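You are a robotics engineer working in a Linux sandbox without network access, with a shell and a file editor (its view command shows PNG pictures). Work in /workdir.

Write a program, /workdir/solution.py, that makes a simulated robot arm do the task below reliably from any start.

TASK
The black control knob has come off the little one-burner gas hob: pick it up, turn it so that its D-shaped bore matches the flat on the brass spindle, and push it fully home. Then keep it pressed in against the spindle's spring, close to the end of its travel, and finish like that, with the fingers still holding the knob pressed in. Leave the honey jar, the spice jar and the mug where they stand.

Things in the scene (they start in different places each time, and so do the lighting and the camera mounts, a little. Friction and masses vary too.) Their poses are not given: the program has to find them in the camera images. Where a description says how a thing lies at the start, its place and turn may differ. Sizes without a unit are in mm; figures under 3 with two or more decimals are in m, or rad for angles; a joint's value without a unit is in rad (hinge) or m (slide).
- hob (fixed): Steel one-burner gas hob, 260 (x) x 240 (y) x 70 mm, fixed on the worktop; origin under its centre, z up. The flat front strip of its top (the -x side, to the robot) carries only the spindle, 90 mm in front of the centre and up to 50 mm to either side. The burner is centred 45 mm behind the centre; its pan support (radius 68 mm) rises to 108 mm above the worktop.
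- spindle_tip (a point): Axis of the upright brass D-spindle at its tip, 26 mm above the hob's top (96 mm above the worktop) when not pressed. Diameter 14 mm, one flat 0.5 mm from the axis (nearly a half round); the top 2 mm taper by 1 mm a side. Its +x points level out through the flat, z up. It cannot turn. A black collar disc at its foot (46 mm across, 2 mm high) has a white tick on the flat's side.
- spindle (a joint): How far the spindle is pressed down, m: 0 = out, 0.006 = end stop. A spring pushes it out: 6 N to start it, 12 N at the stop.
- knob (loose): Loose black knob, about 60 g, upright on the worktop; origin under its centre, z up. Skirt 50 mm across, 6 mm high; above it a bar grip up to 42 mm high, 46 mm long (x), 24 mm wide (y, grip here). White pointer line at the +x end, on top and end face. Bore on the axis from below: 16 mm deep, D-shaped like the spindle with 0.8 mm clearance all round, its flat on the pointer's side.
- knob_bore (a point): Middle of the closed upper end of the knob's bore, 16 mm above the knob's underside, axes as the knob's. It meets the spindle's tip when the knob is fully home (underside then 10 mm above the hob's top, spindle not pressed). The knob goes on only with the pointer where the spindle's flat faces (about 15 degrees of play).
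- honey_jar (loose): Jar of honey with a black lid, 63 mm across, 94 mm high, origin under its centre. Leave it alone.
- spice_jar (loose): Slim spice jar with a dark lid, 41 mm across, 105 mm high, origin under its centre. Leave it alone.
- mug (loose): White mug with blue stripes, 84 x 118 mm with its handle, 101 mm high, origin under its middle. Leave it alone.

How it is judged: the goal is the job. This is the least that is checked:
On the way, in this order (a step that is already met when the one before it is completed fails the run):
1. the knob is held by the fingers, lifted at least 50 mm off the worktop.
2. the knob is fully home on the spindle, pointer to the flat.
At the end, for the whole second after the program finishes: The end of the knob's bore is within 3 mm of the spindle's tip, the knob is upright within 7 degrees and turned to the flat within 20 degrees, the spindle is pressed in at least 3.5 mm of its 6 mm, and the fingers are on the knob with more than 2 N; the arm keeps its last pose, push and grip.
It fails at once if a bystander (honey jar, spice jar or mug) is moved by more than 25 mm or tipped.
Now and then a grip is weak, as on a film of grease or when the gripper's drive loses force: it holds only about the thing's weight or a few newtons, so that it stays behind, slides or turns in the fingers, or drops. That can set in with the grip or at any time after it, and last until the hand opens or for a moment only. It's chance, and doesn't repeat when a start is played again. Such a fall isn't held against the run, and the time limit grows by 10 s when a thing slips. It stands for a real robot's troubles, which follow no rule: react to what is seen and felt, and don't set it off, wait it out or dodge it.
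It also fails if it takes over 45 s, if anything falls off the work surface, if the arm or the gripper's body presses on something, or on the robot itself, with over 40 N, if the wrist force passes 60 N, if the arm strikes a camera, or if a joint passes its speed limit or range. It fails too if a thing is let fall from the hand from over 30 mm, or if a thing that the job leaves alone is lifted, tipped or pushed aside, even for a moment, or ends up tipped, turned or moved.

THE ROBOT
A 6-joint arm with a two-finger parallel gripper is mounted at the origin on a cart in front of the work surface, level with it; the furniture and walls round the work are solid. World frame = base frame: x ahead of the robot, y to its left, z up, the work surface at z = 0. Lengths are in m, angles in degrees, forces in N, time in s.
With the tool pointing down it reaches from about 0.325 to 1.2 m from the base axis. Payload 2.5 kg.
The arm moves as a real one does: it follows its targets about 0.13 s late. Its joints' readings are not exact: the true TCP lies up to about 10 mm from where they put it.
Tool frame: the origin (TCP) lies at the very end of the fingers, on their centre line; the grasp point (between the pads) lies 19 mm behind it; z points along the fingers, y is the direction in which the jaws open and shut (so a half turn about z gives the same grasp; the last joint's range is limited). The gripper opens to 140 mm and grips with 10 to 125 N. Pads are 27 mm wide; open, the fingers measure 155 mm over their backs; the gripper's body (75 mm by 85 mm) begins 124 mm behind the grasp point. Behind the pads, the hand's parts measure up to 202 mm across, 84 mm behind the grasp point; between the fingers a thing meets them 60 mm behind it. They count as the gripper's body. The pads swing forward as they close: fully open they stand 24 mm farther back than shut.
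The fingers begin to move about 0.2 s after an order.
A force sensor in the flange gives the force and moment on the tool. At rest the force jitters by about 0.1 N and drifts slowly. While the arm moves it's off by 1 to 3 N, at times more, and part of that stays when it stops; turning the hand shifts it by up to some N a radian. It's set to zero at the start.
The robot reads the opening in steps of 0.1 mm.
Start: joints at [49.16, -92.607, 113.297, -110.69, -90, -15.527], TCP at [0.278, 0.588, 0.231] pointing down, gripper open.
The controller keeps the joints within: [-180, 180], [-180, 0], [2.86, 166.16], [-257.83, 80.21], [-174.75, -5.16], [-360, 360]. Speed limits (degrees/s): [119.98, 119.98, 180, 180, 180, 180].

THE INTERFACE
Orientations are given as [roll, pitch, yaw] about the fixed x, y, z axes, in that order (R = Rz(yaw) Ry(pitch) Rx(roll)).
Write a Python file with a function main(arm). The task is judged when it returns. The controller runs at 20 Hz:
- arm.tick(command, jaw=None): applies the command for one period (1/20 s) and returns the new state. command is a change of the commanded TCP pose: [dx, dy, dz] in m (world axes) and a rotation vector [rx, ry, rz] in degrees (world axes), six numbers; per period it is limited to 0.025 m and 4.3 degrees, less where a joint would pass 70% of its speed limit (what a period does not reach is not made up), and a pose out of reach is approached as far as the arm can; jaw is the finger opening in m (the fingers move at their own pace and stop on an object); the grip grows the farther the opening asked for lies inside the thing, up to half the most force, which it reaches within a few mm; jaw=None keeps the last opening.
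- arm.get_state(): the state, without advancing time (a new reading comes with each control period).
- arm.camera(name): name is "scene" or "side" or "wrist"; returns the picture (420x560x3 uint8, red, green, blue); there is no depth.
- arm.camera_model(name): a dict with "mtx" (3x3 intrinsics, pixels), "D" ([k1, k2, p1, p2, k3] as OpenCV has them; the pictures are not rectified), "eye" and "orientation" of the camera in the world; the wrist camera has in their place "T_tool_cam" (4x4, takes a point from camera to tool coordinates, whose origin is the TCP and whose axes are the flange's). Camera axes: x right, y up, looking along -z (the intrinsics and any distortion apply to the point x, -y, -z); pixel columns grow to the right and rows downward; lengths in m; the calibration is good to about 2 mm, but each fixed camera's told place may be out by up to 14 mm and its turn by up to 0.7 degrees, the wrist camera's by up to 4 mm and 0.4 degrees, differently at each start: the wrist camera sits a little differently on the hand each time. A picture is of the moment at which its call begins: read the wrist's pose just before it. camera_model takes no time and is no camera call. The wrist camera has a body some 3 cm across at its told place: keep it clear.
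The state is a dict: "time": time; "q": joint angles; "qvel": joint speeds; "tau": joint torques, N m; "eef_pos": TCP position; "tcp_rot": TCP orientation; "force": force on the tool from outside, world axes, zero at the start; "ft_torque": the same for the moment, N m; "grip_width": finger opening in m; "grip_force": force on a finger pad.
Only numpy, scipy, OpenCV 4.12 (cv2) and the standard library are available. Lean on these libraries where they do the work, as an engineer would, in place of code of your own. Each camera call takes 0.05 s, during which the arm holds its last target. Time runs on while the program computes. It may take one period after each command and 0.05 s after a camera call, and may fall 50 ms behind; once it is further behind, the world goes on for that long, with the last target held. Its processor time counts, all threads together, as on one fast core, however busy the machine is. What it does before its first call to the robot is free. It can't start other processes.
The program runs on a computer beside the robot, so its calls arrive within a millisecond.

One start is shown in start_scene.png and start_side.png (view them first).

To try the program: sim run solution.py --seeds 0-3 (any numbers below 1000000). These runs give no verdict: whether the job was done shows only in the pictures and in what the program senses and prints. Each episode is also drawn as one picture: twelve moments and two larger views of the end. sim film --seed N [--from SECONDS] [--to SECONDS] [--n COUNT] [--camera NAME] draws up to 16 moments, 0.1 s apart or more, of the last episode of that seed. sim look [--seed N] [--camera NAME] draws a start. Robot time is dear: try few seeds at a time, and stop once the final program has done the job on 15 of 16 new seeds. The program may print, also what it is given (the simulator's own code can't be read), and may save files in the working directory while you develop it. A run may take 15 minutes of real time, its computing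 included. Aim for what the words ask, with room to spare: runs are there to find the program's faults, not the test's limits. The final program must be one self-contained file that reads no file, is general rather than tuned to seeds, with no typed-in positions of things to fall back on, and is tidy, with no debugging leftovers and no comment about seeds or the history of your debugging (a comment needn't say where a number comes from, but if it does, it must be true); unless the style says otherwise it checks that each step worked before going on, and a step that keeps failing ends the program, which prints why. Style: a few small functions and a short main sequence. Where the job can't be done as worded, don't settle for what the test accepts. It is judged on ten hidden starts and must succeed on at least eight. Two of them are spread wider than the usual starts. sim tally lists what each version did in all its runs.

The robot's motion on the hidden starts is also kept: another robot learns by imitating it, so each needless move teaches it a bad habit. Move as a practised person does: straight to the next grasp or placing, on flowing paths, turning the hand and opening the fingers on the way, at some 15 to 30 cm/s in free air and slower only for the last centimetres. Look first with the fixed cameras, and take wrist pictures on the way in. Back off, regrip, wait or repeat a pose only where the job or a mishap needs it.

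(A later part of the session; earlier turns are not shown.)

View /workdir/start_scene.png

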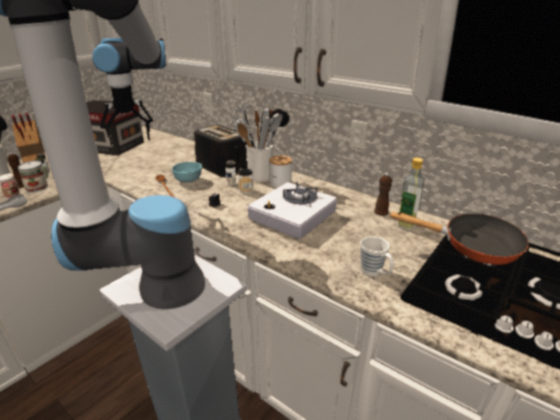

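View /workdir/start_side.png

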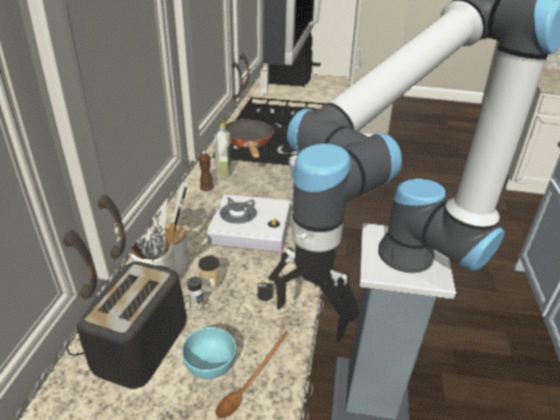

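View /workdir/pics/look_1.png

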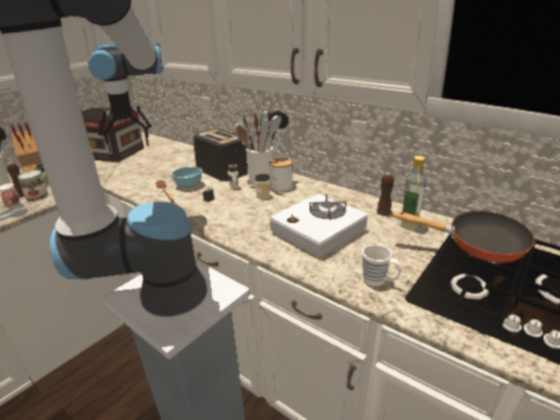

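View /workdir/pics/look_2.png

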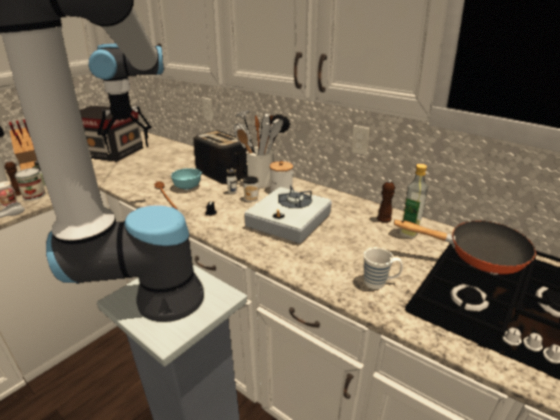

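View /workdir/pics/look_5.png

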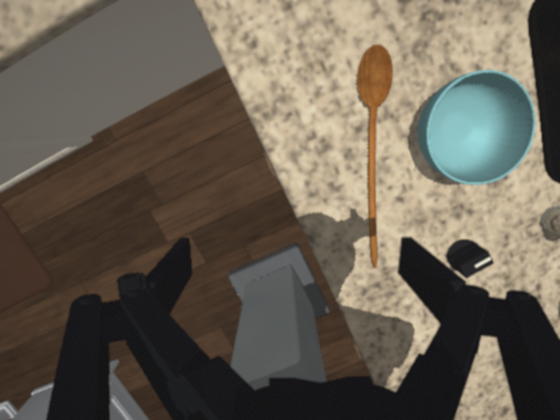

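```bash
cd /workdir; mkdir -p dev; cat > dev/probe0.py <<'E'
import numpy as np, pickle
def main(arm):
    np.set_printoptions(precision=4,suppress=True)
    print(arm.get_state())
    d={}
    for n in ("scene","side","wrist"):
        m=arm.camera_model(n); print(n,m); d[n]=(m,arm.camera(n))
    d['s']=arm.get_state()
    pickle.dump(d,open('/workdir/dev/p0.pkl','wb'))
E
sim run dev/probe0.py --seeds 0; ls dev pics
for s in 4 5 6 7 8 9 10 11; do sim look --seed $s; done;  for s in 0 1 2 3 4 5 6 7 8 9 10 11; do sim look --seed $s --camera side; done
```

```text
seed 0: ran (1.45 s)
  peaks (forces smoothed over 0.04 s; joint_speed as a share of its limit): {'wrist_N': 0.05, 'joint_speed': 0.0}
  printed:
    {'time': 0.0, 'q': array([  49.1595,  -92.6073,  113.2973, -110.6896,  -90.0002,  -15.528 ]), 'qvel': array([ 0.0519, -0.0218, -0.0974, -0.0014, -0.075 , -0.009 ]), 'tau': array([  0.0303, -40.2914, -44.4778,  -4.2665,  -0.0039,   0.0142]), 'eef_pos': array([0.2779, 0.5876, 0.2312]), 'tcp_rot': array([179.9999,   0.0004,  64.6875]), 'force': array([0., 0., 0.]), 'ft_torque': array([-0.0001, -0.0008,  0.0005]), 'grip_force': 0.0, 'grip_width': 0.13994399999999999}
    scene {'mtx': array([[380.256 ,   0.    , 281.3255],
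           [  0.    , 380.256 , 210.1519],
           [  0.    ,   0.    ,   1.    ]]), 'D': array([-0.0947,  0.    ,  0.    ,  0.    ,  0.    ]), 'eye': array([-0.4643, -0.7881,  0.7328]), 'orientation': array([ 61.5298,   2.0119, -52.2928])}
    side {'mtx': array([[441.8098,   0.    , 275.0588],
           [  0.    , 441.8098, 209.1543],
           [  0.    ,   0.    ,   1.    ]]), 'D': array([-0.0964,  0.    ,  0.    ,  0.    ,  0.    ]), 'eye': array([0.2424, 1.2434, 0.9294]), 'orientation': array([  56.5761,    0.3751, -170.231 ])}
    wrist {'mtx': array([[318.0759,   0.    , 277.0115],
           [  0.    , 318.0759, 207.1555],
           [  0.    ,   0.    ,   1.    ]]), 'D': array([-0.0561,  0.    ,  0.    ,  0.    ,  0.    ]), 'T_tool_cam': array([[-0.0004,  0.9704,  0.2414,  0.0804],
           [ 1.    ,  0.0005, -0.0004, -0.0123],
           [-0.0005,  0.2414, -0.9704, -0.2244],
           [ 0.    ,  0.    ,  0.    ,  1.    ]])}
1 run
dev:
p0.pkl
probe0.py

pics:
look_1.png
look_2.png
look_3.png
look_4.png
look_5.png
picture: /workdir/pics/look_6.png
picture: /workdir/pics/look_7.png
picture: /workdir/pics/look_8.png
picture: /workdir/pics/look_9.png
picture: /workdir/pics/look_10.png
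picture: /workdir/pics/look_11.png
picture: /workdir/pics/look_12.png
picture: /workdir/pics/look_13.png
picture: /workdir/pics/look_14.png
picture: /workdir/pics/look_15.png
picture: /workdir/pics/look_16.png
picture: /workdir/pics/look_17.png
picture: /workdir/pics/look_18.png
picture: /workdir/pics/look_19.png
picture: /workdir/pics/look_20.png
picture: /workdir/pics/look_21.png
picture: /workdir/pics/look_22.png
picture: /workdir/pics/look_23.png
picture: /workdir/pics/look_24.png
picture: /workdir/pics/look_25.png
```

```bash
cd /workdir; cat > dev/m.py <<'E'
import cv2,numpy as np
sc=[1,2,3,4,6,7,8,9,10,11,12,13]; sd=list(range(14,26))
def mont(ids,sl,name,f):
    ims=[cv2.resize(cv2.imread(f'pics/look_{i}.png')[sl],None,fx=f,fy=f,interpolation=cv2.INTER_CUBIC) for i in ids]
    cv2.imwrite(name,np.vstack([np.hstack(ims[i:i+4]) for i in (0,4,8)]))
mont(sc,np.s_[130:310,150:420],'dev/sc.png',1.8)
mont(sd,np.s_[130:380,130:370],'dev/sd.png',1.9)
E
python3 dev/m.py
```

View /workdir/dev/sc.png

View /workdir/dev/sd.png

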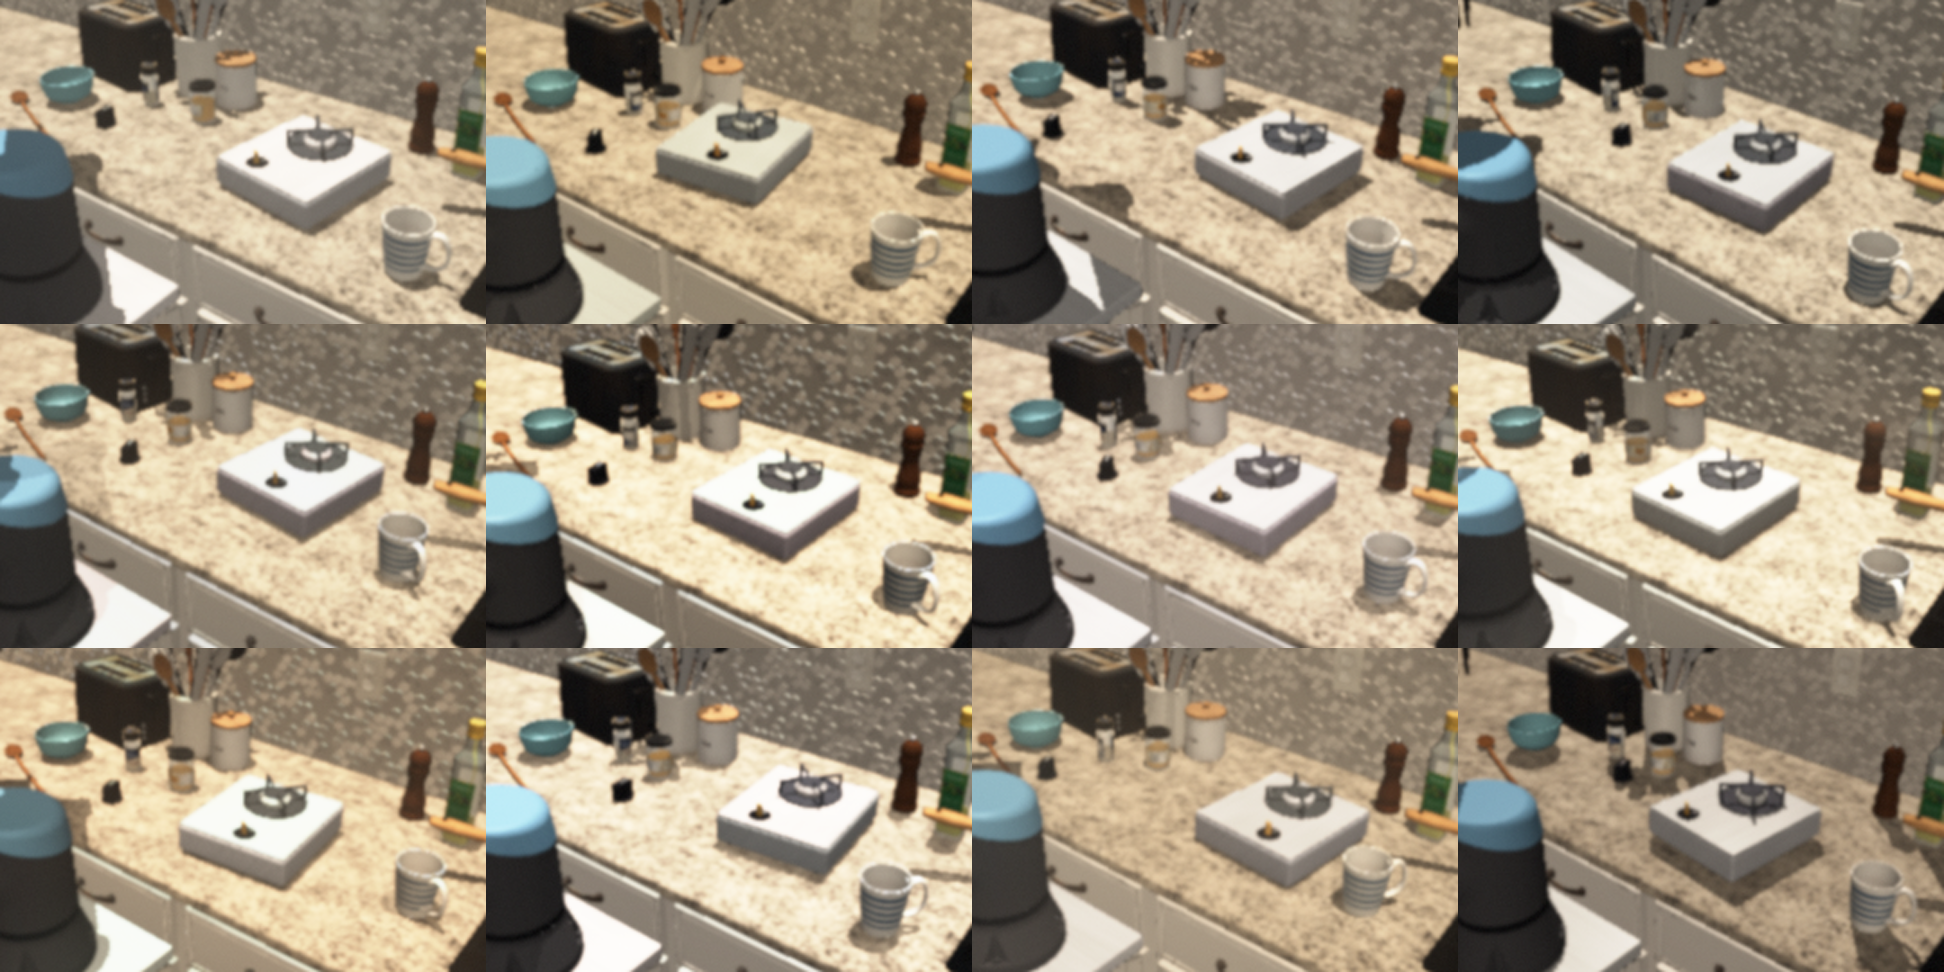

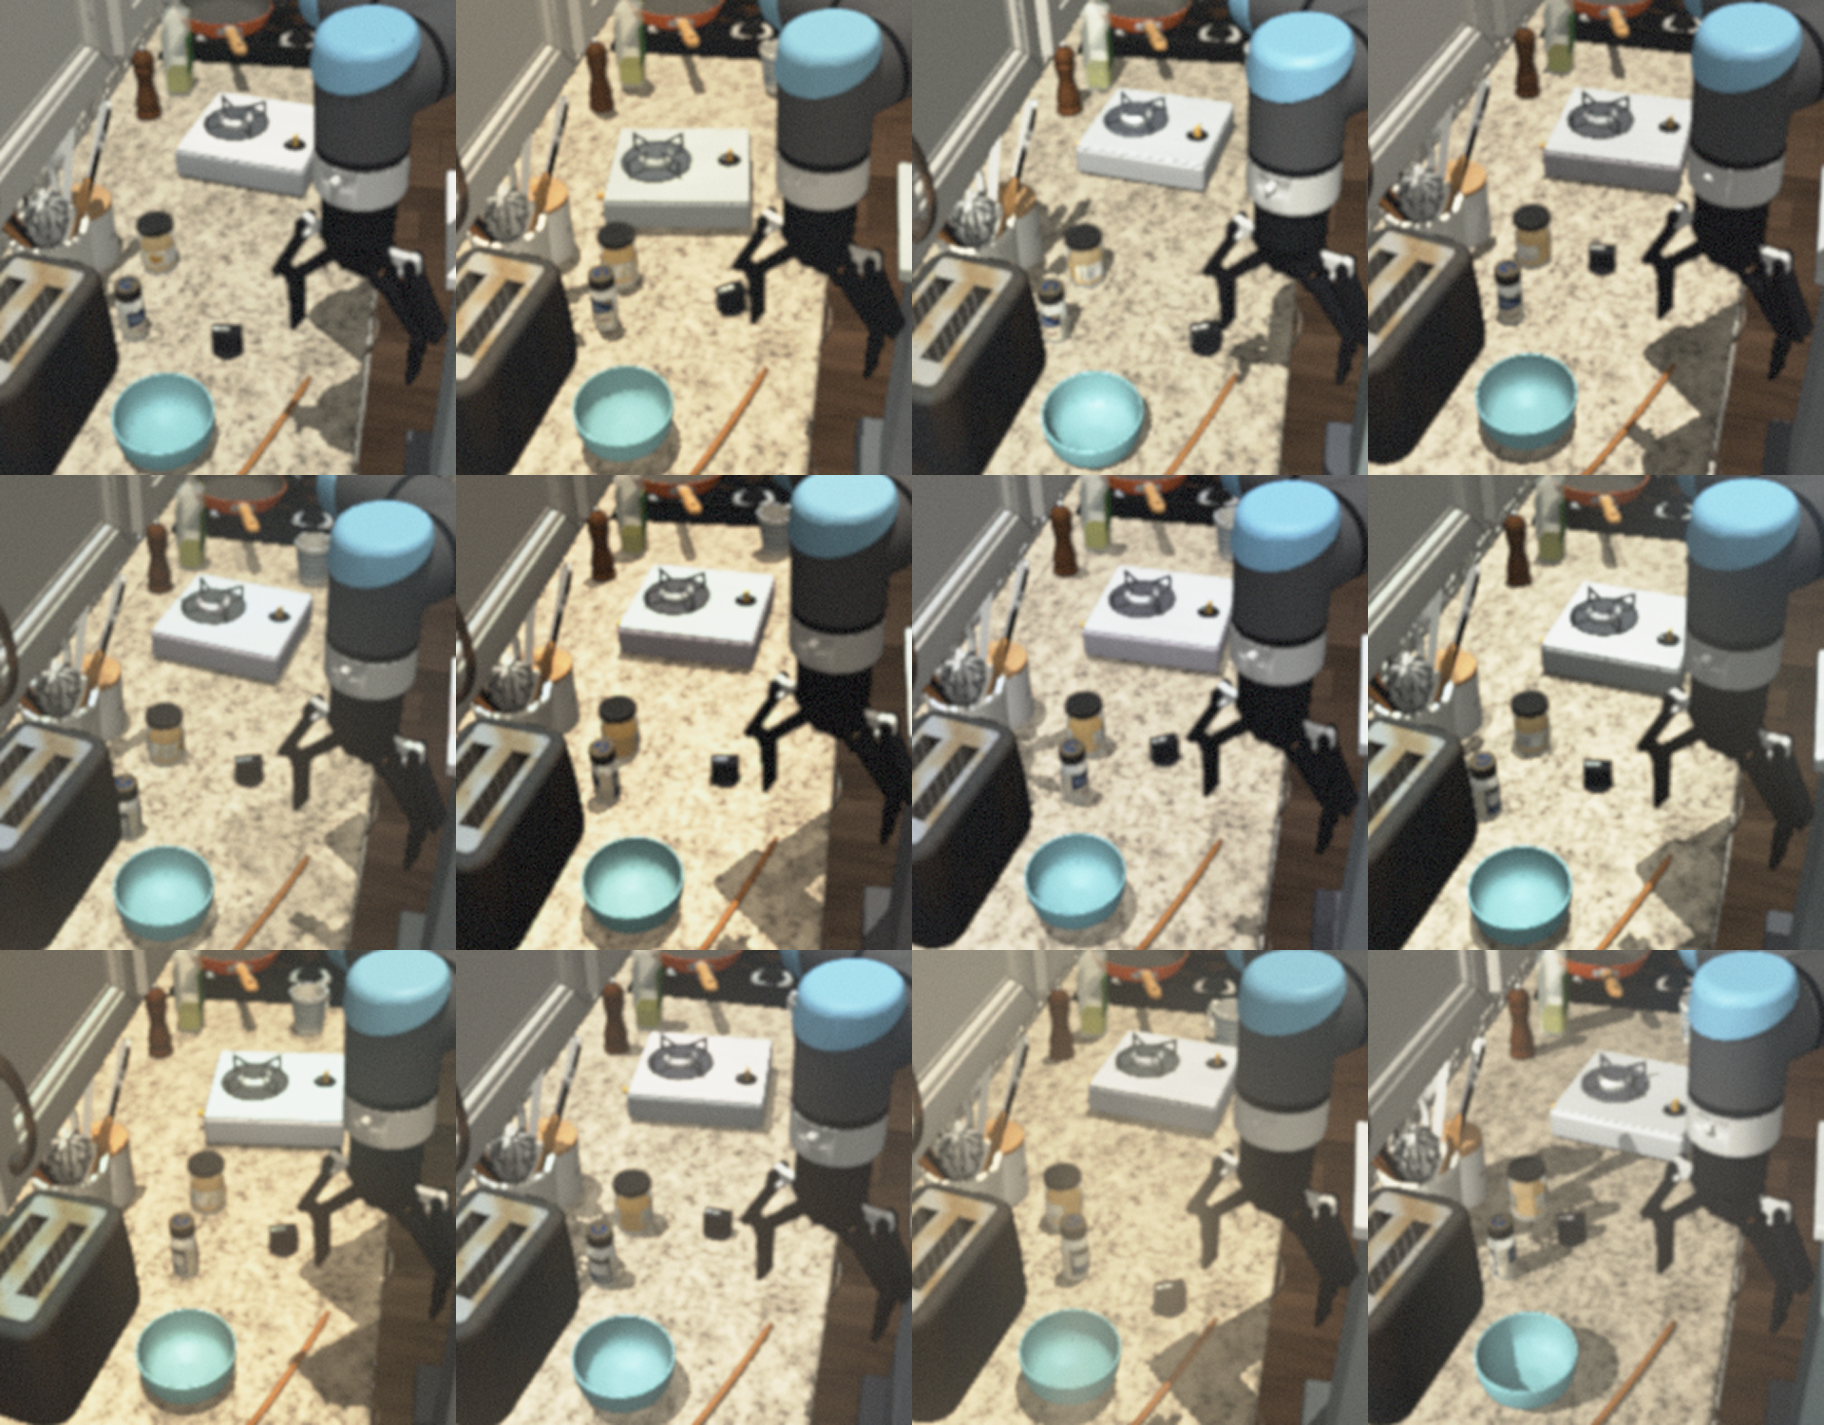

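```bash
cd /workdir; cat > dev/t1.py <<'E'
import pickle,numpy as np,cv2
from scipy.spatial.transform import Rotation as Ro
d=pickle.load(open('dev/p0.pkl','rb'))
def ray(n,u,v,z):
    m=d[n][0]
    if n=='wrist':
        s=d['s'];T=np.eye(4);T[:3,:3]=Ro.from_euler('xyz',s['tcp_rot'],degrees=True).as_matrix();T[:3,3]=s['eef_pos'];T=T@m['T_tool_cam'];R=T[:3,:3];e=T[:3,3]
    else: R=Ro.from_euler('xyz',m['orientation'],degrees=True).as_matrix();e=m['eye']
    x,y=cv2.undistortPoints(np.array([[[u,v]]],float),m['mtx'],m['D'])[0,0]
    r=R@[x,-y,-1];return (e+r*(z-e[2])/r[2]).round(3)
print('knob',ray('scene',208.5,195,.02),ray('side',130+227/1.9,130+340/1.9,.02),ray('wrist',470,258,.02))
print('sp',ray('scene',292.5,218.5,.072),ray('side',130+295/1.9,130+144/1.9,.072))
print('honey',ray('side',130+155/1.9,130+223/1.9,.094),'spice',ray('side',130+128/1.9,130+287/1.9,.105),'bowl',ray('side',130+163/1.9,130+410/1.9,.05))
print(ray('side',130+1571/1.9-3*240,130+(1226-950)/1.9,.02),ray('side',130+1170/1.9-2*240,130+(1297-950)/1.9,.02))
E
python3 dev/t1.py
```

```text
knob [0.493 0.383 0.02 ] [0.467 0.397 0.02 ] [0.484 0.372 0.02 ]
sp [ 0.46  -0.094  0.072] [ 0.436 -0.063  0.072]
honey [0.618 0.236 0.094] spice [0.609 0.399 0.105] bowl [0.515 0.562 0.05 ]
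[0.535 0.267 0.02 ] [0.419 0.403 0.02 ]
```

```bash
cd /workdir; cat > dev/probe1.py <<'E'
import numpy as np, pickle
from scipy.spatial.transform import Rotation as Ro
def main(arm):
    log=[];pics=[]
    s=arm.get_state(); cmd=np.r_[s['eef_pos'],s['tcp_rot'][2]]
    def snap(n='wrist'):
        s=arm.get_state(); pics.append((n,s,arm.camera(n)))
    def go(p,T,jaw=None,every=0):
        nonlocal cmd
        p=np.array(p,float);a=cmd.copy();n=int(T*20)
        for i in range(1,n+1):
            u=i/n;u=u*u*(3-2*u);c=a+(p-a)*u;d=c-cmd;cmd=c
            log.append((cmd,arm.tick([d[0],d[1],d[2],0,0,d[3]],jaw)))
            if every and i%every==0: snap()
    def rest(T,jaw=None): go(cmd,T,jaw)
    snap('scene');snap('side');snap()
    go([.484,.372,.14,0],1.6,.06,8);rest(.4);snap()
    go([.484,.372,.06,0],.8,.06);rest(.4);snap();snap('side')
    go([.484,.372,.17,0],.8,.024)
    go([.45,-.08,.17,0],2.2,None,8);rest(.4);snap();snap('side')
    go([.41,-.08,.125,0],.8);rest(.4);snap()
    go([.45,-.08,.125,0],.8);rest(.4);snap();snap('scene')
    pickle.dump(dict(log=log,pics=pics,models={n:arm.camera_model(n) for n in('scene','side','wrist')}),open('/workdir/dev/p1.pkl','wb'))
E
sim run dev/probe1.py --seeds 0
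cat > dev/show.py <<'E'
import pickle,sys,cv2,numpy as np
d=pickle.load(open(sys.argv[1],'rb'))
P=d['pics'][int(sys.argv[2]):] if len(sys.argv)>2 else d['pics']
ims=[]
for i,(n,s,im) in enumerate(P):
    im=im[...,::-1].copy();cv2.putText(im,f"{i} t={s['time']:.2f} {np.round(s['eef_pos'],3)}",(5,15),0,.5,(0,0,255),1);ims.append(im)
while len(ims)%4: ims.append(ims[0]*0)
cv2.imwrite('dev/show.png',np.vstack([np.hstack(ims[i:i+4]) for i in range(0,len(ims),4)]))
E
python3 dev/show.py dev/p1.pkl 3
```

View /workdir/dev/show.png

```text
seed 0: ran (11.3 s)
  peaks (forces smoothed over 0.04 s; joint_speed as a share of its limit): {'wrist_N': 2.72, 'joint_speed': 0.32}
seed 0 drawn, picture: /workdir/pics/film_2_0.png
1 run
```

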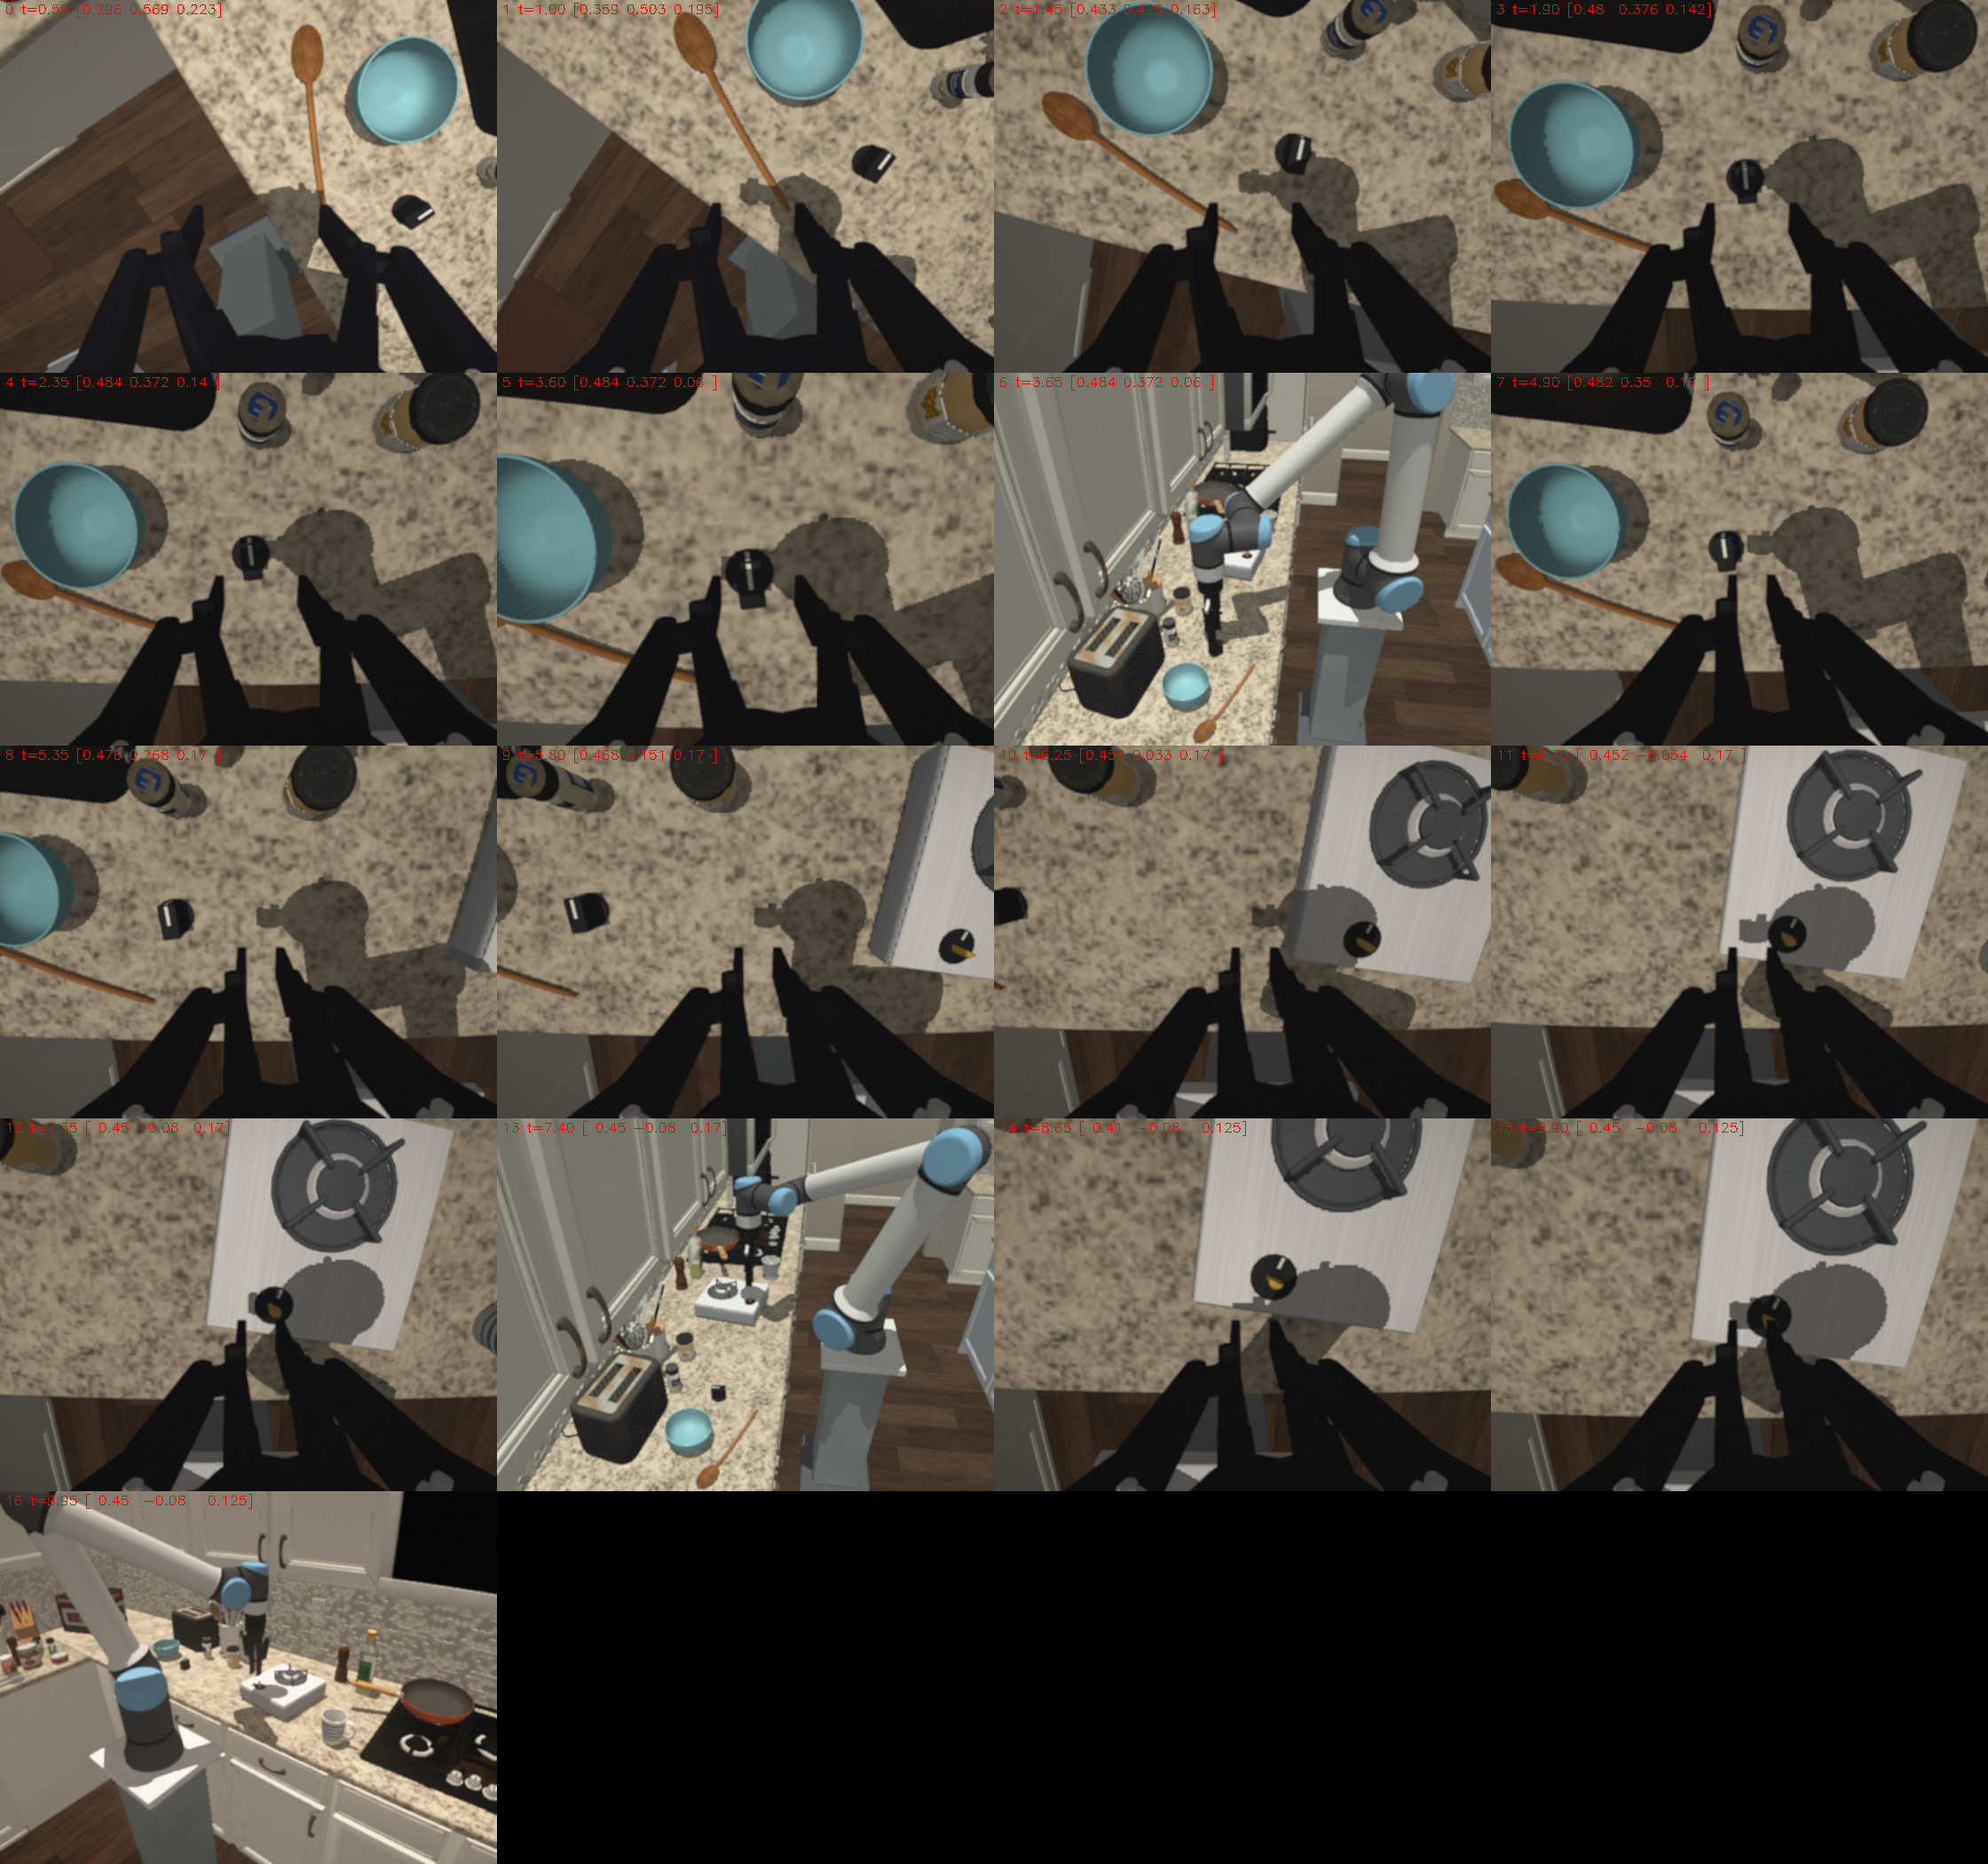

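```bash
cd /workdir; cat > dev/z.py <<'E'
import pickle,cv2,numpy as np
d=pickle.load(open('dev/p1.pkl','rb'));P=d['pics'][3:]
k=2240/1988
L=[(1,875,162),(2,1295,153),(4,250,555),(5,750,575),(9,955,945),(10,1362,938),(12,273,1305),(14,1273,1277)]
o=[]
for i,u,v in L:
    u=int(u*k)%560;v=int(v*k)%420
    im=np.pad(P[i][2],((50,50),(50,50),(0,0)))[v+5:v+95,u+5:u+95,::-1]
    o.append(cv2.resize((255*(im/255)**.6).astype(np.uint8),None,fx=5,fy=5,interpolation=cv2.INTER_CUBIC))
cv2.imwrite('dev/show.png',np.vstack([np.hstack(o[:4]),np.hstack(o[4:])]))
print(P[14][2][180,270:345,1]);print(P[5][2][222,250:320,1])
np.set_printoptions(precision=4,suppress=True,linewidth=200)
for c,s in d['log'][::4]: print(round(s['time'],2),c,s['eef_pos'],s['tcp_rot'].round(2),s['force'].round(2),s['ft_torque'].round(3),round(s['grip_width'],4))
E
python3 dev/z.py
```

View /workdir/dev/show.png

```text
[188 188 188 187 186 186 186 185 183 185 187 188 188 187 187 188 189 181
 149  99  55  38  36  38  36  37  37  39  37  35  34  33  34  36  35  36
  45  59  70  74  78  81  78  69  64  58  55  53  48  41  35  26  22  24
  26  33  32  32  31  33  32  31  33  30  28  25  21  17  18  18  32  54
  74  81  86]
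[116 111  95  73  64  61  53  39  26  20  18  21  20  20  18  20  19  18
  20  18  20  18  21  20  19  18  21  20  20  28  50  77  93  98  99  92
  75  48  24  18  18  19  20  21  21  20  22  17  20  17  19  18  21  21
  19  21  20  20  19  19  27  39  50  60  62  64  66  68  71  72]
0.2 [ 0.2785  0.587   0.2309 64.5019] [0.278  0.5876 0.2312] [180.    -0.    64.68] [-0.39  0.13 -0.21] [ 0.024  0.015 -0.001] 0.1399
0.4 [ 0.2914  0.5734  0.2252 60.4431] [0.2829 0.5825 0.2291] [180.    -0.01  63.12] [-0.97  0.91  0.39] [0.1   0.106 0.002] 0.1301
0.65 [ 0.3177  0.546   0.2136 52.2151] [0.3062 0.5581 0.2187] [180.     0.01  55.84] [ 0.39  0.73 -0.17] [ 0.02   0.023 -0.011] 0.0676
0.85 [ 0.3523  0.5098  0.1983 41.3338] [0.3321 0.5313 0.2074] [-180.     -0.01   47.72] [ 1.69 -0.86  0.37] [ 0.024 -0.016 -0.009] 0.06
1.1 [ 0.3906  0.4697  0.1813 29.3155] [0.3752 0.4861 0.1881] [179.99   0.02  34.24] [ 3.3  -1.65 -0.7 ] [-0.09  -0.117 -0.016] 0.06
1.3 [ 0.4277  0.4309  0.1649 17.6761] [0.4068 0.4532 0.1743] [-180.     -0.01   24.29] [ 3.29 -2.51 -0.14] [-0.086 -0.135 -0.035] 0.06
1.55 [0.4587 0.3984 0.1512 7.932 ] [0.4469 0.4109 0.1563] [179.99   0.02  11.68] [ 5.25 -3.9  -0.45] [-0.216 -0.221 -0.046] 0.06
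1.75 [0.4789 0.3773 0.1423 1.599 ] [0.4683 0.3885 0.147 ] [180.     0.     4.94] [ 6.12 -4.43 -0.71] [-0.228 -0.254 -0.057] 0.06
2.0 [0.484 0.372 0.14  0.   ] [0.4831 0.3729 0.1403] [179.99   0.01   0.29] [ 6.06 -5.56 -0.19] [-0.239 -0.259 -0.064] 0.06
2.2 [0.484 0.372 0.14  0.   ] [0.484 0.372 0.14 ] [180.     0.     0.01] [ 5.4  -4.96 -0.4 ] [-0.181 -0.204 -0.064] 0.06
2.45 [0.484  0.372  0.1391 0.    ] [0.484 0.372 0.14 ] [180.  -0.  -0.] [ 5.4  -4.81 -0.28] [-0.179 -0.191 -0.059] 0.06
2.65 [0.484  0.372  0.1214 0.    ] [0.4843 0.3721 0.1332] [-179.99   -0.04    0.  ] [ 6.16 -5.3   0.83] [-0.207 -0.222 -0.058] 0.06
2.85 [0.484  0.372  0.0925 0.    ] [0.4842 0.3721 0.1096] [-179.99   -0.02    0.  ] [ 5.79 -5.91  0.6 ] [-0.196 -0.215 -0.065] 0.06
3.05 [0.484  0.372  0.0674 0.    ] [0.484  0.372  0.0811] [180.     0.01  -0.  ] [ 6.05 -5.73 -0.  ] [-0.192 -0.224 -0.069] 0.06
3.25 [0.484 0.372 0.06  0.   ] [0.4838 0.3719 0.0627] [179.99   0.04  -0.  ] [ 5.88 -5.56 -0.41] [-0.212 -0.208 -0.067] 0.06
3.45 [0.484 0.372 0.06  0.   ] [0.4839 0.372  0.06  ] [180.     0.01  -0.  ] [ 5.59 -5.33  0.15] [-0.192 -0.181 -0.07 ] 0.06
3.75 [0.484  0.372  0.0612 0.    ] [0.484 0.372 0.06 ] [180.  -0.  -0.] [ 5.65 -5.25 -0.22] [-0.188 -0.2   -0.066] 0.06
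3.95 [0.484  0.372  0.0855 0.    ] [0.4837 0.3719 0.0694] [179.98   0.05  -0.  ] [ 5.63 -5.08 -1.73] [-0.194 -0.202 -0.061] 0.0501
4.15 [0.484  0.372  0.1253 0.    ] [0.484  0.372  0.1017] [179.99   0.03  -0.  ] [ 5.74 -5.46 -0.76] [-0.179 -0.2   -0.06 ] 0.024
4.35 [0.484  0.372  0.1598 0.    ] [0.4843 0.3721 0.1409] [-179.99   -0.01    0.  ] [ 5.78 -5.93 -0.33] [-0.217 -0.203 -0.068] 0.024
4.55 [0.4839 0.3713 0.17   0.    ] [0.4844 0.3722 0.1664] [-179.98   -0.05    0.  ] [ 6.09 -4.74  0.85] [-0.174 -0.197 -0.058] 0.024
4.75 [0.4828 0.3558 0.17   0.    ] [0.4837 0.3662 0.17  ] [-179.99   -0.01    0.01] [ 5.7  -4.85  0.22] [-0.076 -0.2   -0.068] 0.024
5.0 [0.4803 0.323  0.17   0.    ] [0.4815 0.3376 0.1701] [180.  -0.   0.] [ 5.81 -4.91 -0.16] [-0.128 -0.19  -0.054] 0.024
5.2 [0.4768 0.2769 0.17   0.    ] [0.4791 0.3042 0.1701] [-180.      0.      0.01] [ 5.79 -5.09 -0.75] [-0.087 -0.212 -0.065] 0.024
5.45 [0.4727 0.2217 0.17   0.    ] [0.4746 0.2446 0.1701] [179.99   0.    -0.01] [ 5.35 -4.97  0.06] [-0.168 -0.181 -0.042] 0.024
5.65 [0.4682 0.1614 0.17   0.    ] [0.4711 0.1962 0.1701] [-180.     -0.      0.02] [ 5.2  -4.68  0.51] [-0.147 -0.198 -0.07 ] 0.024
5.9 [0.4635 0.1001 0.17   0.    ] [0.4658 0.1247 0.1701] [179.99  -0.01  -0.02] [ 5.5  -6.14  0.41] [-0.227 -0.179 -0.059] 0.024
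6.1 [0.4592 0.0418 0.17   0.    ] [0.462  0.0749 0.1701] [180.    -0.     0.01] [ 6.04 -4.42  0.42] [-0.196 -0.202 -0.064] 0.024
6.35 [ 0.4553 -0.0094  0.17    0.    ] [0.4571 0.0106 0.17  ] [179.99  -0.    -0.02] [ 5.58 -5.57  0.49] [-0.266 -0.189 -0.08 ] 0.024
6.55 [ 0.4523 -0.0493  0.17    0.    ] [ 0.4542 -0.0273  0.17  ] [180.  -0.   0.] [ 4.98 -6.01 -0.23] [-0.245 -0.192 -0.057] 0.024
6.8 [ 0.4505 -0.074   0.17    0.    ] [ 0.4512 -0.0655  0.17  ] [179.99   0.    -0.02] [ 5.41 -5.7   0.02] [-0.301 -0.184 -0.057] 0.024
7.0 [ 0.45 -0.08  0.17  0.  ] [ 0.4502 -0.0778  0.17  ] [180.     0.    -0.01] [ 5.57 -5.45 -0.04] [-0.312 -0.188 -0.069] 0.024
7.2 [ 0.45 -0.08  0.17  0.  ] [ 0.45   -0.0799  0.17  ] [180.     0.    -0.01] [ 5.7  -4.85 -0.16] [-0.211 -0.202 -0.065] 0.024
7.5 [ 0.4496 -0.08    0.1695  0.    ] [ 0.45 -0.08  0.17] [-180.    0.   -0.] [ 5.86 -5.17  0.05] [-0.209 -0.21  -0.064] 0.024
7.7 [ 0.4407 -0.08    0.1596  0.    ] [ 0.4466 -0.0801  0.1661] [179.99  -0.02   0.  ] [ 6.3  -5.07  0.35] [-0.211 -0.267 -0.071] 0.024
7.9 [ 0.4263 -0.08    0.1433  0.    ] [ 0.4348 -0.0801  0.1529] [180.    -0.01   0.  ] [ 6.02 -4.77  0.52] [-0.216 -0.222 -0.063] 0.024
8.1 [ 0.4137 -0.08    0.1292  0.    ] [ 0.4206 -0.08    0.1369] [-180.    0.   -0.] [ 5.98 -4.96  0.24] [-0.209 -0.188 -0.057] 0.024
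8.3 [ 0.41  -0.08   0.125  0.   ] [ 0.4113 -0.0799  0.1265] [-179.99    0.01   -0.  ] [ 5.66 -5.4  -0.32] [-0.212 -0.124 -0.072] 0.024
8.5 [ 0.41  -0.08   0.125  0.   ] [ 0.41  -0.08   0.125] [-180.    0.   -0.] [ 6.05 -5.28  0.27] [-0.218 -0.206 -0.08 ] 0.024
8.75 [ 0.4104 -0.08    0.125   0.    ] [ 0.41  -0.08   0.125] [180.   0.  -0.] [ 5.68 -5.41  0.18] [-0.218 -0.196 -0.075] 0.024
8.95 [ 0.4193 -0.08    0.125   0.    ] [ 0.4135 -0.08    0.125 ] [180.  -0.  -0.] [ 4.49 -5.6   0.04] [-0.235 -0.135 -0.06 ] 0.024
9.15 [ 0.4337 -0.08    0.125   0.    ] [ 0.4252 -0.08    0.125 ] [180.  -0.  -0.] [ 5.64 -5.28  0.16] [-0.207 -0.17  -0.064] 0.024
9.35 [ 0.4463 -0.08    0.125   0.    ] [ 0.4394 -0.08    0.125 ] [180.  -0.  -0.] [ 6.21 -5.34 -0.22] [-0.217 -0.234 -0.064] 0.024
9.55 [ 0.45  -0.08   0.125  0.   ] [ 0.4486 -0.08    0.125 ] [-180.    0.    0.] [ 6.04 -5.41 -0.12] [-0.233 -0.265 -0.062] 0.024
9.75 [ 0.45  -0.08   0.125  0.   ] [ 0.45  -0.08   0.125] [-180.    0.    0.] [ 5.27 -5.78 -0.01] [-0.212 -0.18  -0.069] 0.024
```

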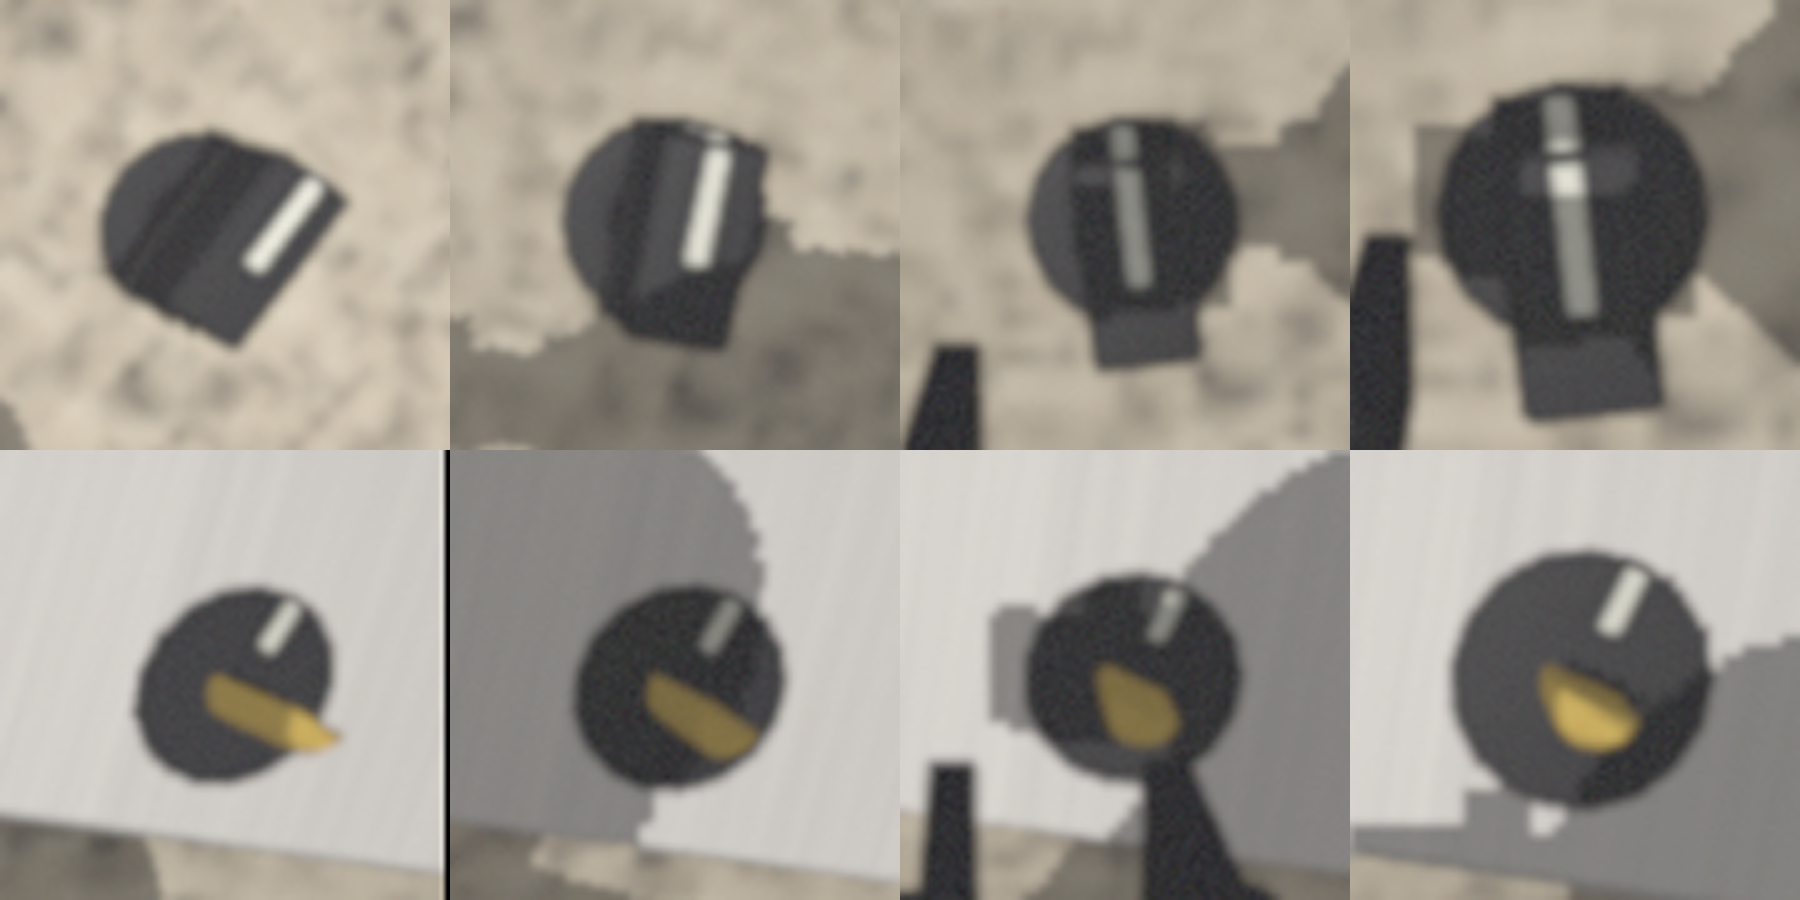

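```bash
cd /workdir; cat > dev/vis.py <<'E'
import cv2, numpy as np
from scipy.optimize import least_squares
from scipy.spatial.transform import Rotation
cv2.setNumThreads(1)
def rigid(pos,rpy):
    T=np.eye(4);T[:3,:3]=Rotation.from_euler('xyz',rpy,degrees=True).as_matrix();T[:3,3]=pos;return T
def apply(T,p): return p@T[:3,:3].T+T[:3,3]
class View:
    def __init__(s,model,rgb,state):
        K=model['mtx']
        s.rgb=cv2.undistort(rgb,K,model['D']).astype(np.float32)
        s.grey=s.rgb.mean(2)
        s.tool=rigid(state['eef_pos'],state['tcp_rot'])
        T=s.tool@model['T_tool_cam'] if 'T_tool_cam' in model else rigid(model['eye'],model['orientation'])
        s.f=K[0,0];s.P=K@np.diag([1,-1,-1])@np.linalg.inv(T)[:3];s.eye=T[:3,3]
    def project(s,p):
        h=apply(s.P,p);return h[...,:2]/h[...,2:]
def sample(img,uv):
    m=uv.reshape(-1,uv.shape[-2],2).astype(np.float32)
    o=cv2.remap(img,m,None,cv2.INTER_LINEAR)
    return o.reshape(uv.shape[:-1]+img.shape[2:])
def ring(r,z,n=48):
    a=np.arange(n)*2*np.pi/n;return np.c_[r*np.cos(a),r*np.sin(a),np.full(n,z)]
def box(x,y,z): return np.array([[a,b,c] for a in x for b in y for c in z],float)
KNOB=[np.r_[ring(.025,0),ring(.025,.006)],box((-.023,.023),(-.012,.012),(.006,.042))]
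COLLAR=[np.r_[ring(.023,0),ring(.023,-.002)]]
def outline(v,solids,T):
    px=[v.project(apply(T,s)).astype(np.float32) for s in solids]
    idx=[cv2.convexHull(p,returnPoints=False)[:,0] for p in px]
    pts=[];nrm=[]
    for k,(s,p,ix) in enumerate(zip(solids,px,idx)):
        for a,b in zip(ix,np.roll(ix,-1)):
            d=p[b]-p[a];L=np.hypot(*d);n=max(1,int(L/3))
            for t in (np.arange(n)+.5)/n:
                if n>1 and min(t,1-t)*L<2: continue
                q=p[a]+t*d
                if all(j==k or cv2.pointPolygonTest(px[j][idx[j]],(float(q[0]),float(q[1])),True)<-2 for j in range(len(px))):
                    pts.append(s[a]+t*(s[b]-s[a]));nrm.append([d[1]/L,-d[0]/L])
    return np.array(pts),np.array(nrm)
def edges(v,uv,n,reach):
    t=np.arange(-reach-2,reach+2.01,.25)
    prof=sample(v.grey,uv[:,None]+t[:,None]*n[:,None])+3
    lo,hi=prof[:,:-16],prof[:,16:]
    g=prof[:,12:-4]-prof[:,4:-12]
    k=np.argmax(g/lo,1);r=np.arange(len(uv))
    off=t[8:-8][k]
    t2=np.arange(-2.5,2.51,.25)
    for _ in range(3):
        p=sample(v.grey,uv[:,None]+(off[:,None]+t2)[...,None]*n[:,None])
        g=np.maximum(np.diff(p,axis=1),0)**2+1e-6
        off=off+g@(t2[1:]-.125)/g.sum(1)
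    ok=(p[:,-1]>1.35*p[:,0]+4)&(abs(off)<reach)
    return uv+off[:,None]*n,ok
def upright(p):
    c,s=np.cos(p[3]),np.sin(p[3]);return np.array([[c,-s,0,p[0]],[s,c,0,p[1]],[0,0,1,p[2]],[0,0,0,1]])
def fit(v,solids,p0,sig,reaches=(6,3,2),bias=0):
    p=np.array(p0,float);p0=p.copy()
    for reach in reaches:
        m,n=outline(v,solids,upright(p));q,ok=edges(v,v.project(apply(upright(p),m)),n,reach)
        f=lambda p:np.r_[(((q-v.project(apply(upright(p),m)))*n).sum(1)[ok]-bias)/.3,(p-p0)/sig]
        r=least_squares(f,p,loss='cauchy' if reach<4 else 'soft_l1',x_scale=[.001,.001,.003,.03],max_nfev=12);p=r.x
    e=r.fun[:-4]*.3
    return p,(abs(e)<.6).sum()/len(m),np.std(e[abs(e)<.6]),q[ok]
E
cat > dev/t2.py <<'E'
import sys;sys.path.insert(0,'dev')
from vis import *
import pickle,time
np.set_printoptions(precision=2,suppress=True,linewidth=200)
d=pickle.load(open('dev/p1.pkl','rb'));P=d['pics'][3:]
for bias in(0,.2,-.2):
  print('bias',bias)
  for ids,S,p in(([5,4,3,2,1,0,7,8,9],KNOB,[.484,.374,0,.1]),([14,15,12,11,10,9],COLLAR,[.452,-.095,.072,0])):
    for i in ids:
        v=View(d['models']['wrist'],P[i][2],P[i][1]);t=time.time()
        p,fr,sd,q=fit(v,S,p,[.02,.02,.03,.5],(9,6,3,2),bias)
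        print(i,p[:3]*1e3,np.degrees(p[3]).round(1),round(fr,2),round(sd,2),round(time.time()-t,3),v.eye*1e3)
E
python3 dev/t2.py
```

```text
bias 0
5 [477.52 377.56  -0.4 ] 7.5 0.98 0.23 0.058 [564.36 384.26 284.4 ]
4 [477.78 378.    -2.3 ] 7.5 0.91 0.16 0.045 [564.36 384.26 364.41]
3 [477.91 377.8   -2.23] 7.4 0.91 0.2 0.047 [560.1  390.25 366.09]
2 [478.5  375.48  -3.12] 5.8 1.0 0.16 0.033 [507.15 459.38 386.94]
1 [481.78 367.94 -12.88] 46.7 0.61 0.24 0.053 [413.45 563.57 419.88]
0 [485.33 364.14 -12.9 ] 58.6 0.71 0.22 0.073 [326.59 644.19 447.72]
7 [477.22 370.11 -76.61] 56.4 0.12 0.0 0.058 [562.75 362.68 394.33]
8 [467.72 382.26 -78.62] 26.4 0.29 0.21 0.063 [556.8  279.84 394.51]
9 [466.62 400.82 -57.44] 7.2 0.24 0.12 0.067 [548.17 163.13 394.53]
14 [ 446.89 -101.15   72.18] -11.9 0.94 0.18 0.064 [490.36 -67.75 349.42]
15 [ 445.8  -100.83   70.97] -11.7 0.82 0.19 0.055 [530.35 -67.73 349.4 ]
12 [ 445.44 -100.89   68.8 ] -16.7 0.92 0.17 0.054 [530.36 -67.74 394.4 ]
11 [ 445.35 -101.62   68.11] -13.5 0.9 0.15 0.044 [532.5  -41.5  394.43]
10 [ 445.21 -103.61   68.18] -28.4 0.94 0.16 0.045 [539.24  45.21 394.45]
9 [ 445.4  -104.57   69.18] -17.7 0.9 0.21 0.042 [548.17 163.13 394.53]
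bias 0.2
5 [476.91 377.51  -2.2 ] 7.5 0.94 0.22 0.044 [564.36 384.26 284.4 ]
4 [476.97 377.94  -5.52] 7.3 0.91 0.17 0.031 [564.36 384.26 364.41]
3 [477.14 377.69  -5.41] 7.3 0.91 0.21 0.037 [560.1  390.25 366.09]
2 [478.23 374.72  -6.53] 5.6 1.0 0.17 0.032 [507.15 459.38 386.94]
1 [481.98 366.49 -15.88] 49.3 0.66 0.16 0.045 [413.45 563.57 419.88]
0 [487.06 361.05 -17.87] 59.3 0.7 0.22 0.056 [326.59 644.19 447.72]
7 [475.04 359.09 -28.94] 44.6 0.23 0.23 0.052 [562.75 362.68 394.33]
8 [ 458.34  391.88 -110.97] 34.9 0.24 0.19 0.055 [556.8  279.84 394.51]
9 [460.36 392.73 -78.2 ] 114.8 0.11 0.02 0.036 [548.17 163.13 394.53]
14 [ 446.59 -101.41   70.08] 6.0 0.98 0.19 0.04 [490.36 -67.75 349.42]
15 [ 446.08 -100.71   71.91] 7.2 0.86 0.2 0.034 [530.35 -67.73 349.4 ]
12 [ 444.47 -101.25   65.13] 6.3 0.9 0.17 0.031 [530.36 -67.74 394.4 ]
11 [ 444.53 -102.21   64.97] 8.6 0.92 0.15 0.038 [532.5  -41.5  394.43]
10 [ 445.56 -103.08   69.37] -2.4 0.96 0.17 0.051 [539.24  45.21 394.45]
9 [ 443.57 -109.32   63.41] 0.1 0.9 0.21 0.045 [548.17 163.13 394.53]
bias -0.2
5 [478.17 377.6    1.48] 7.5 0.98 0.22 0.034 [564.36 384.26 284.4 ]
4 [478.63 378.06   1.01] 7.6 0.91 0.15 0.032 [564.36 384.26 364.41]
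3 [478.69 377.91   1.03] 7.4 0.93 0.21 0.038 [560.1  390.25 366.09]
2 [478.86 376.32   0.71] 5.9 1.0 0.17 0.04 [507.15 459.38 386.94]
1 [481.22 370.72  -6.91] 6.1 0.97 0.19 0.036 [413.45 563.57 419.88]
0 [484.62 365.88 -10.41] 6.1 0.94 0.17 0.044 [326.59 644.19 447.72]
7 [487.   355.52 -16.63] -41.4 0.23 0.21 0.051 [562.75 362.68 394.33]
8 [ 459.89  393.48 -138.52] -83.3 0.29 0.08 0.042 [556.8  279.84 394.51]
9 [ 466.24  428.14 -138.16] -82.1 0.17 0.22 0.041 [548.17 163.13 394.53]
14 [ 447.2  -100.88   74.29] 19.7 0.94 0.19 0.044 [490.36 -67.75 349.42]
15 [ 447.04 -100.32   75.12] 20.0 0.86 0.2 0.04 [530.35 -67.73 349.4 ]
12 [ 446.03 -100.62   71.17] 20.9 0.88 0.17 0.031 [530.36 -67.74 394.4 ]
11 [ 446.14 -101.06   71.12] 24.7 0.9 0.16 0.026 [532.5  -41.5  394.43]
10 [ 446.4  -101.74   72.29] 21.2 0.94 0.16 0.043 [539.24  45.21 394.45]
9 [ 444.8  -106.09   67.32] 26.8 0.9 0.19 0.045 [548.17 163.13 394.53]
```

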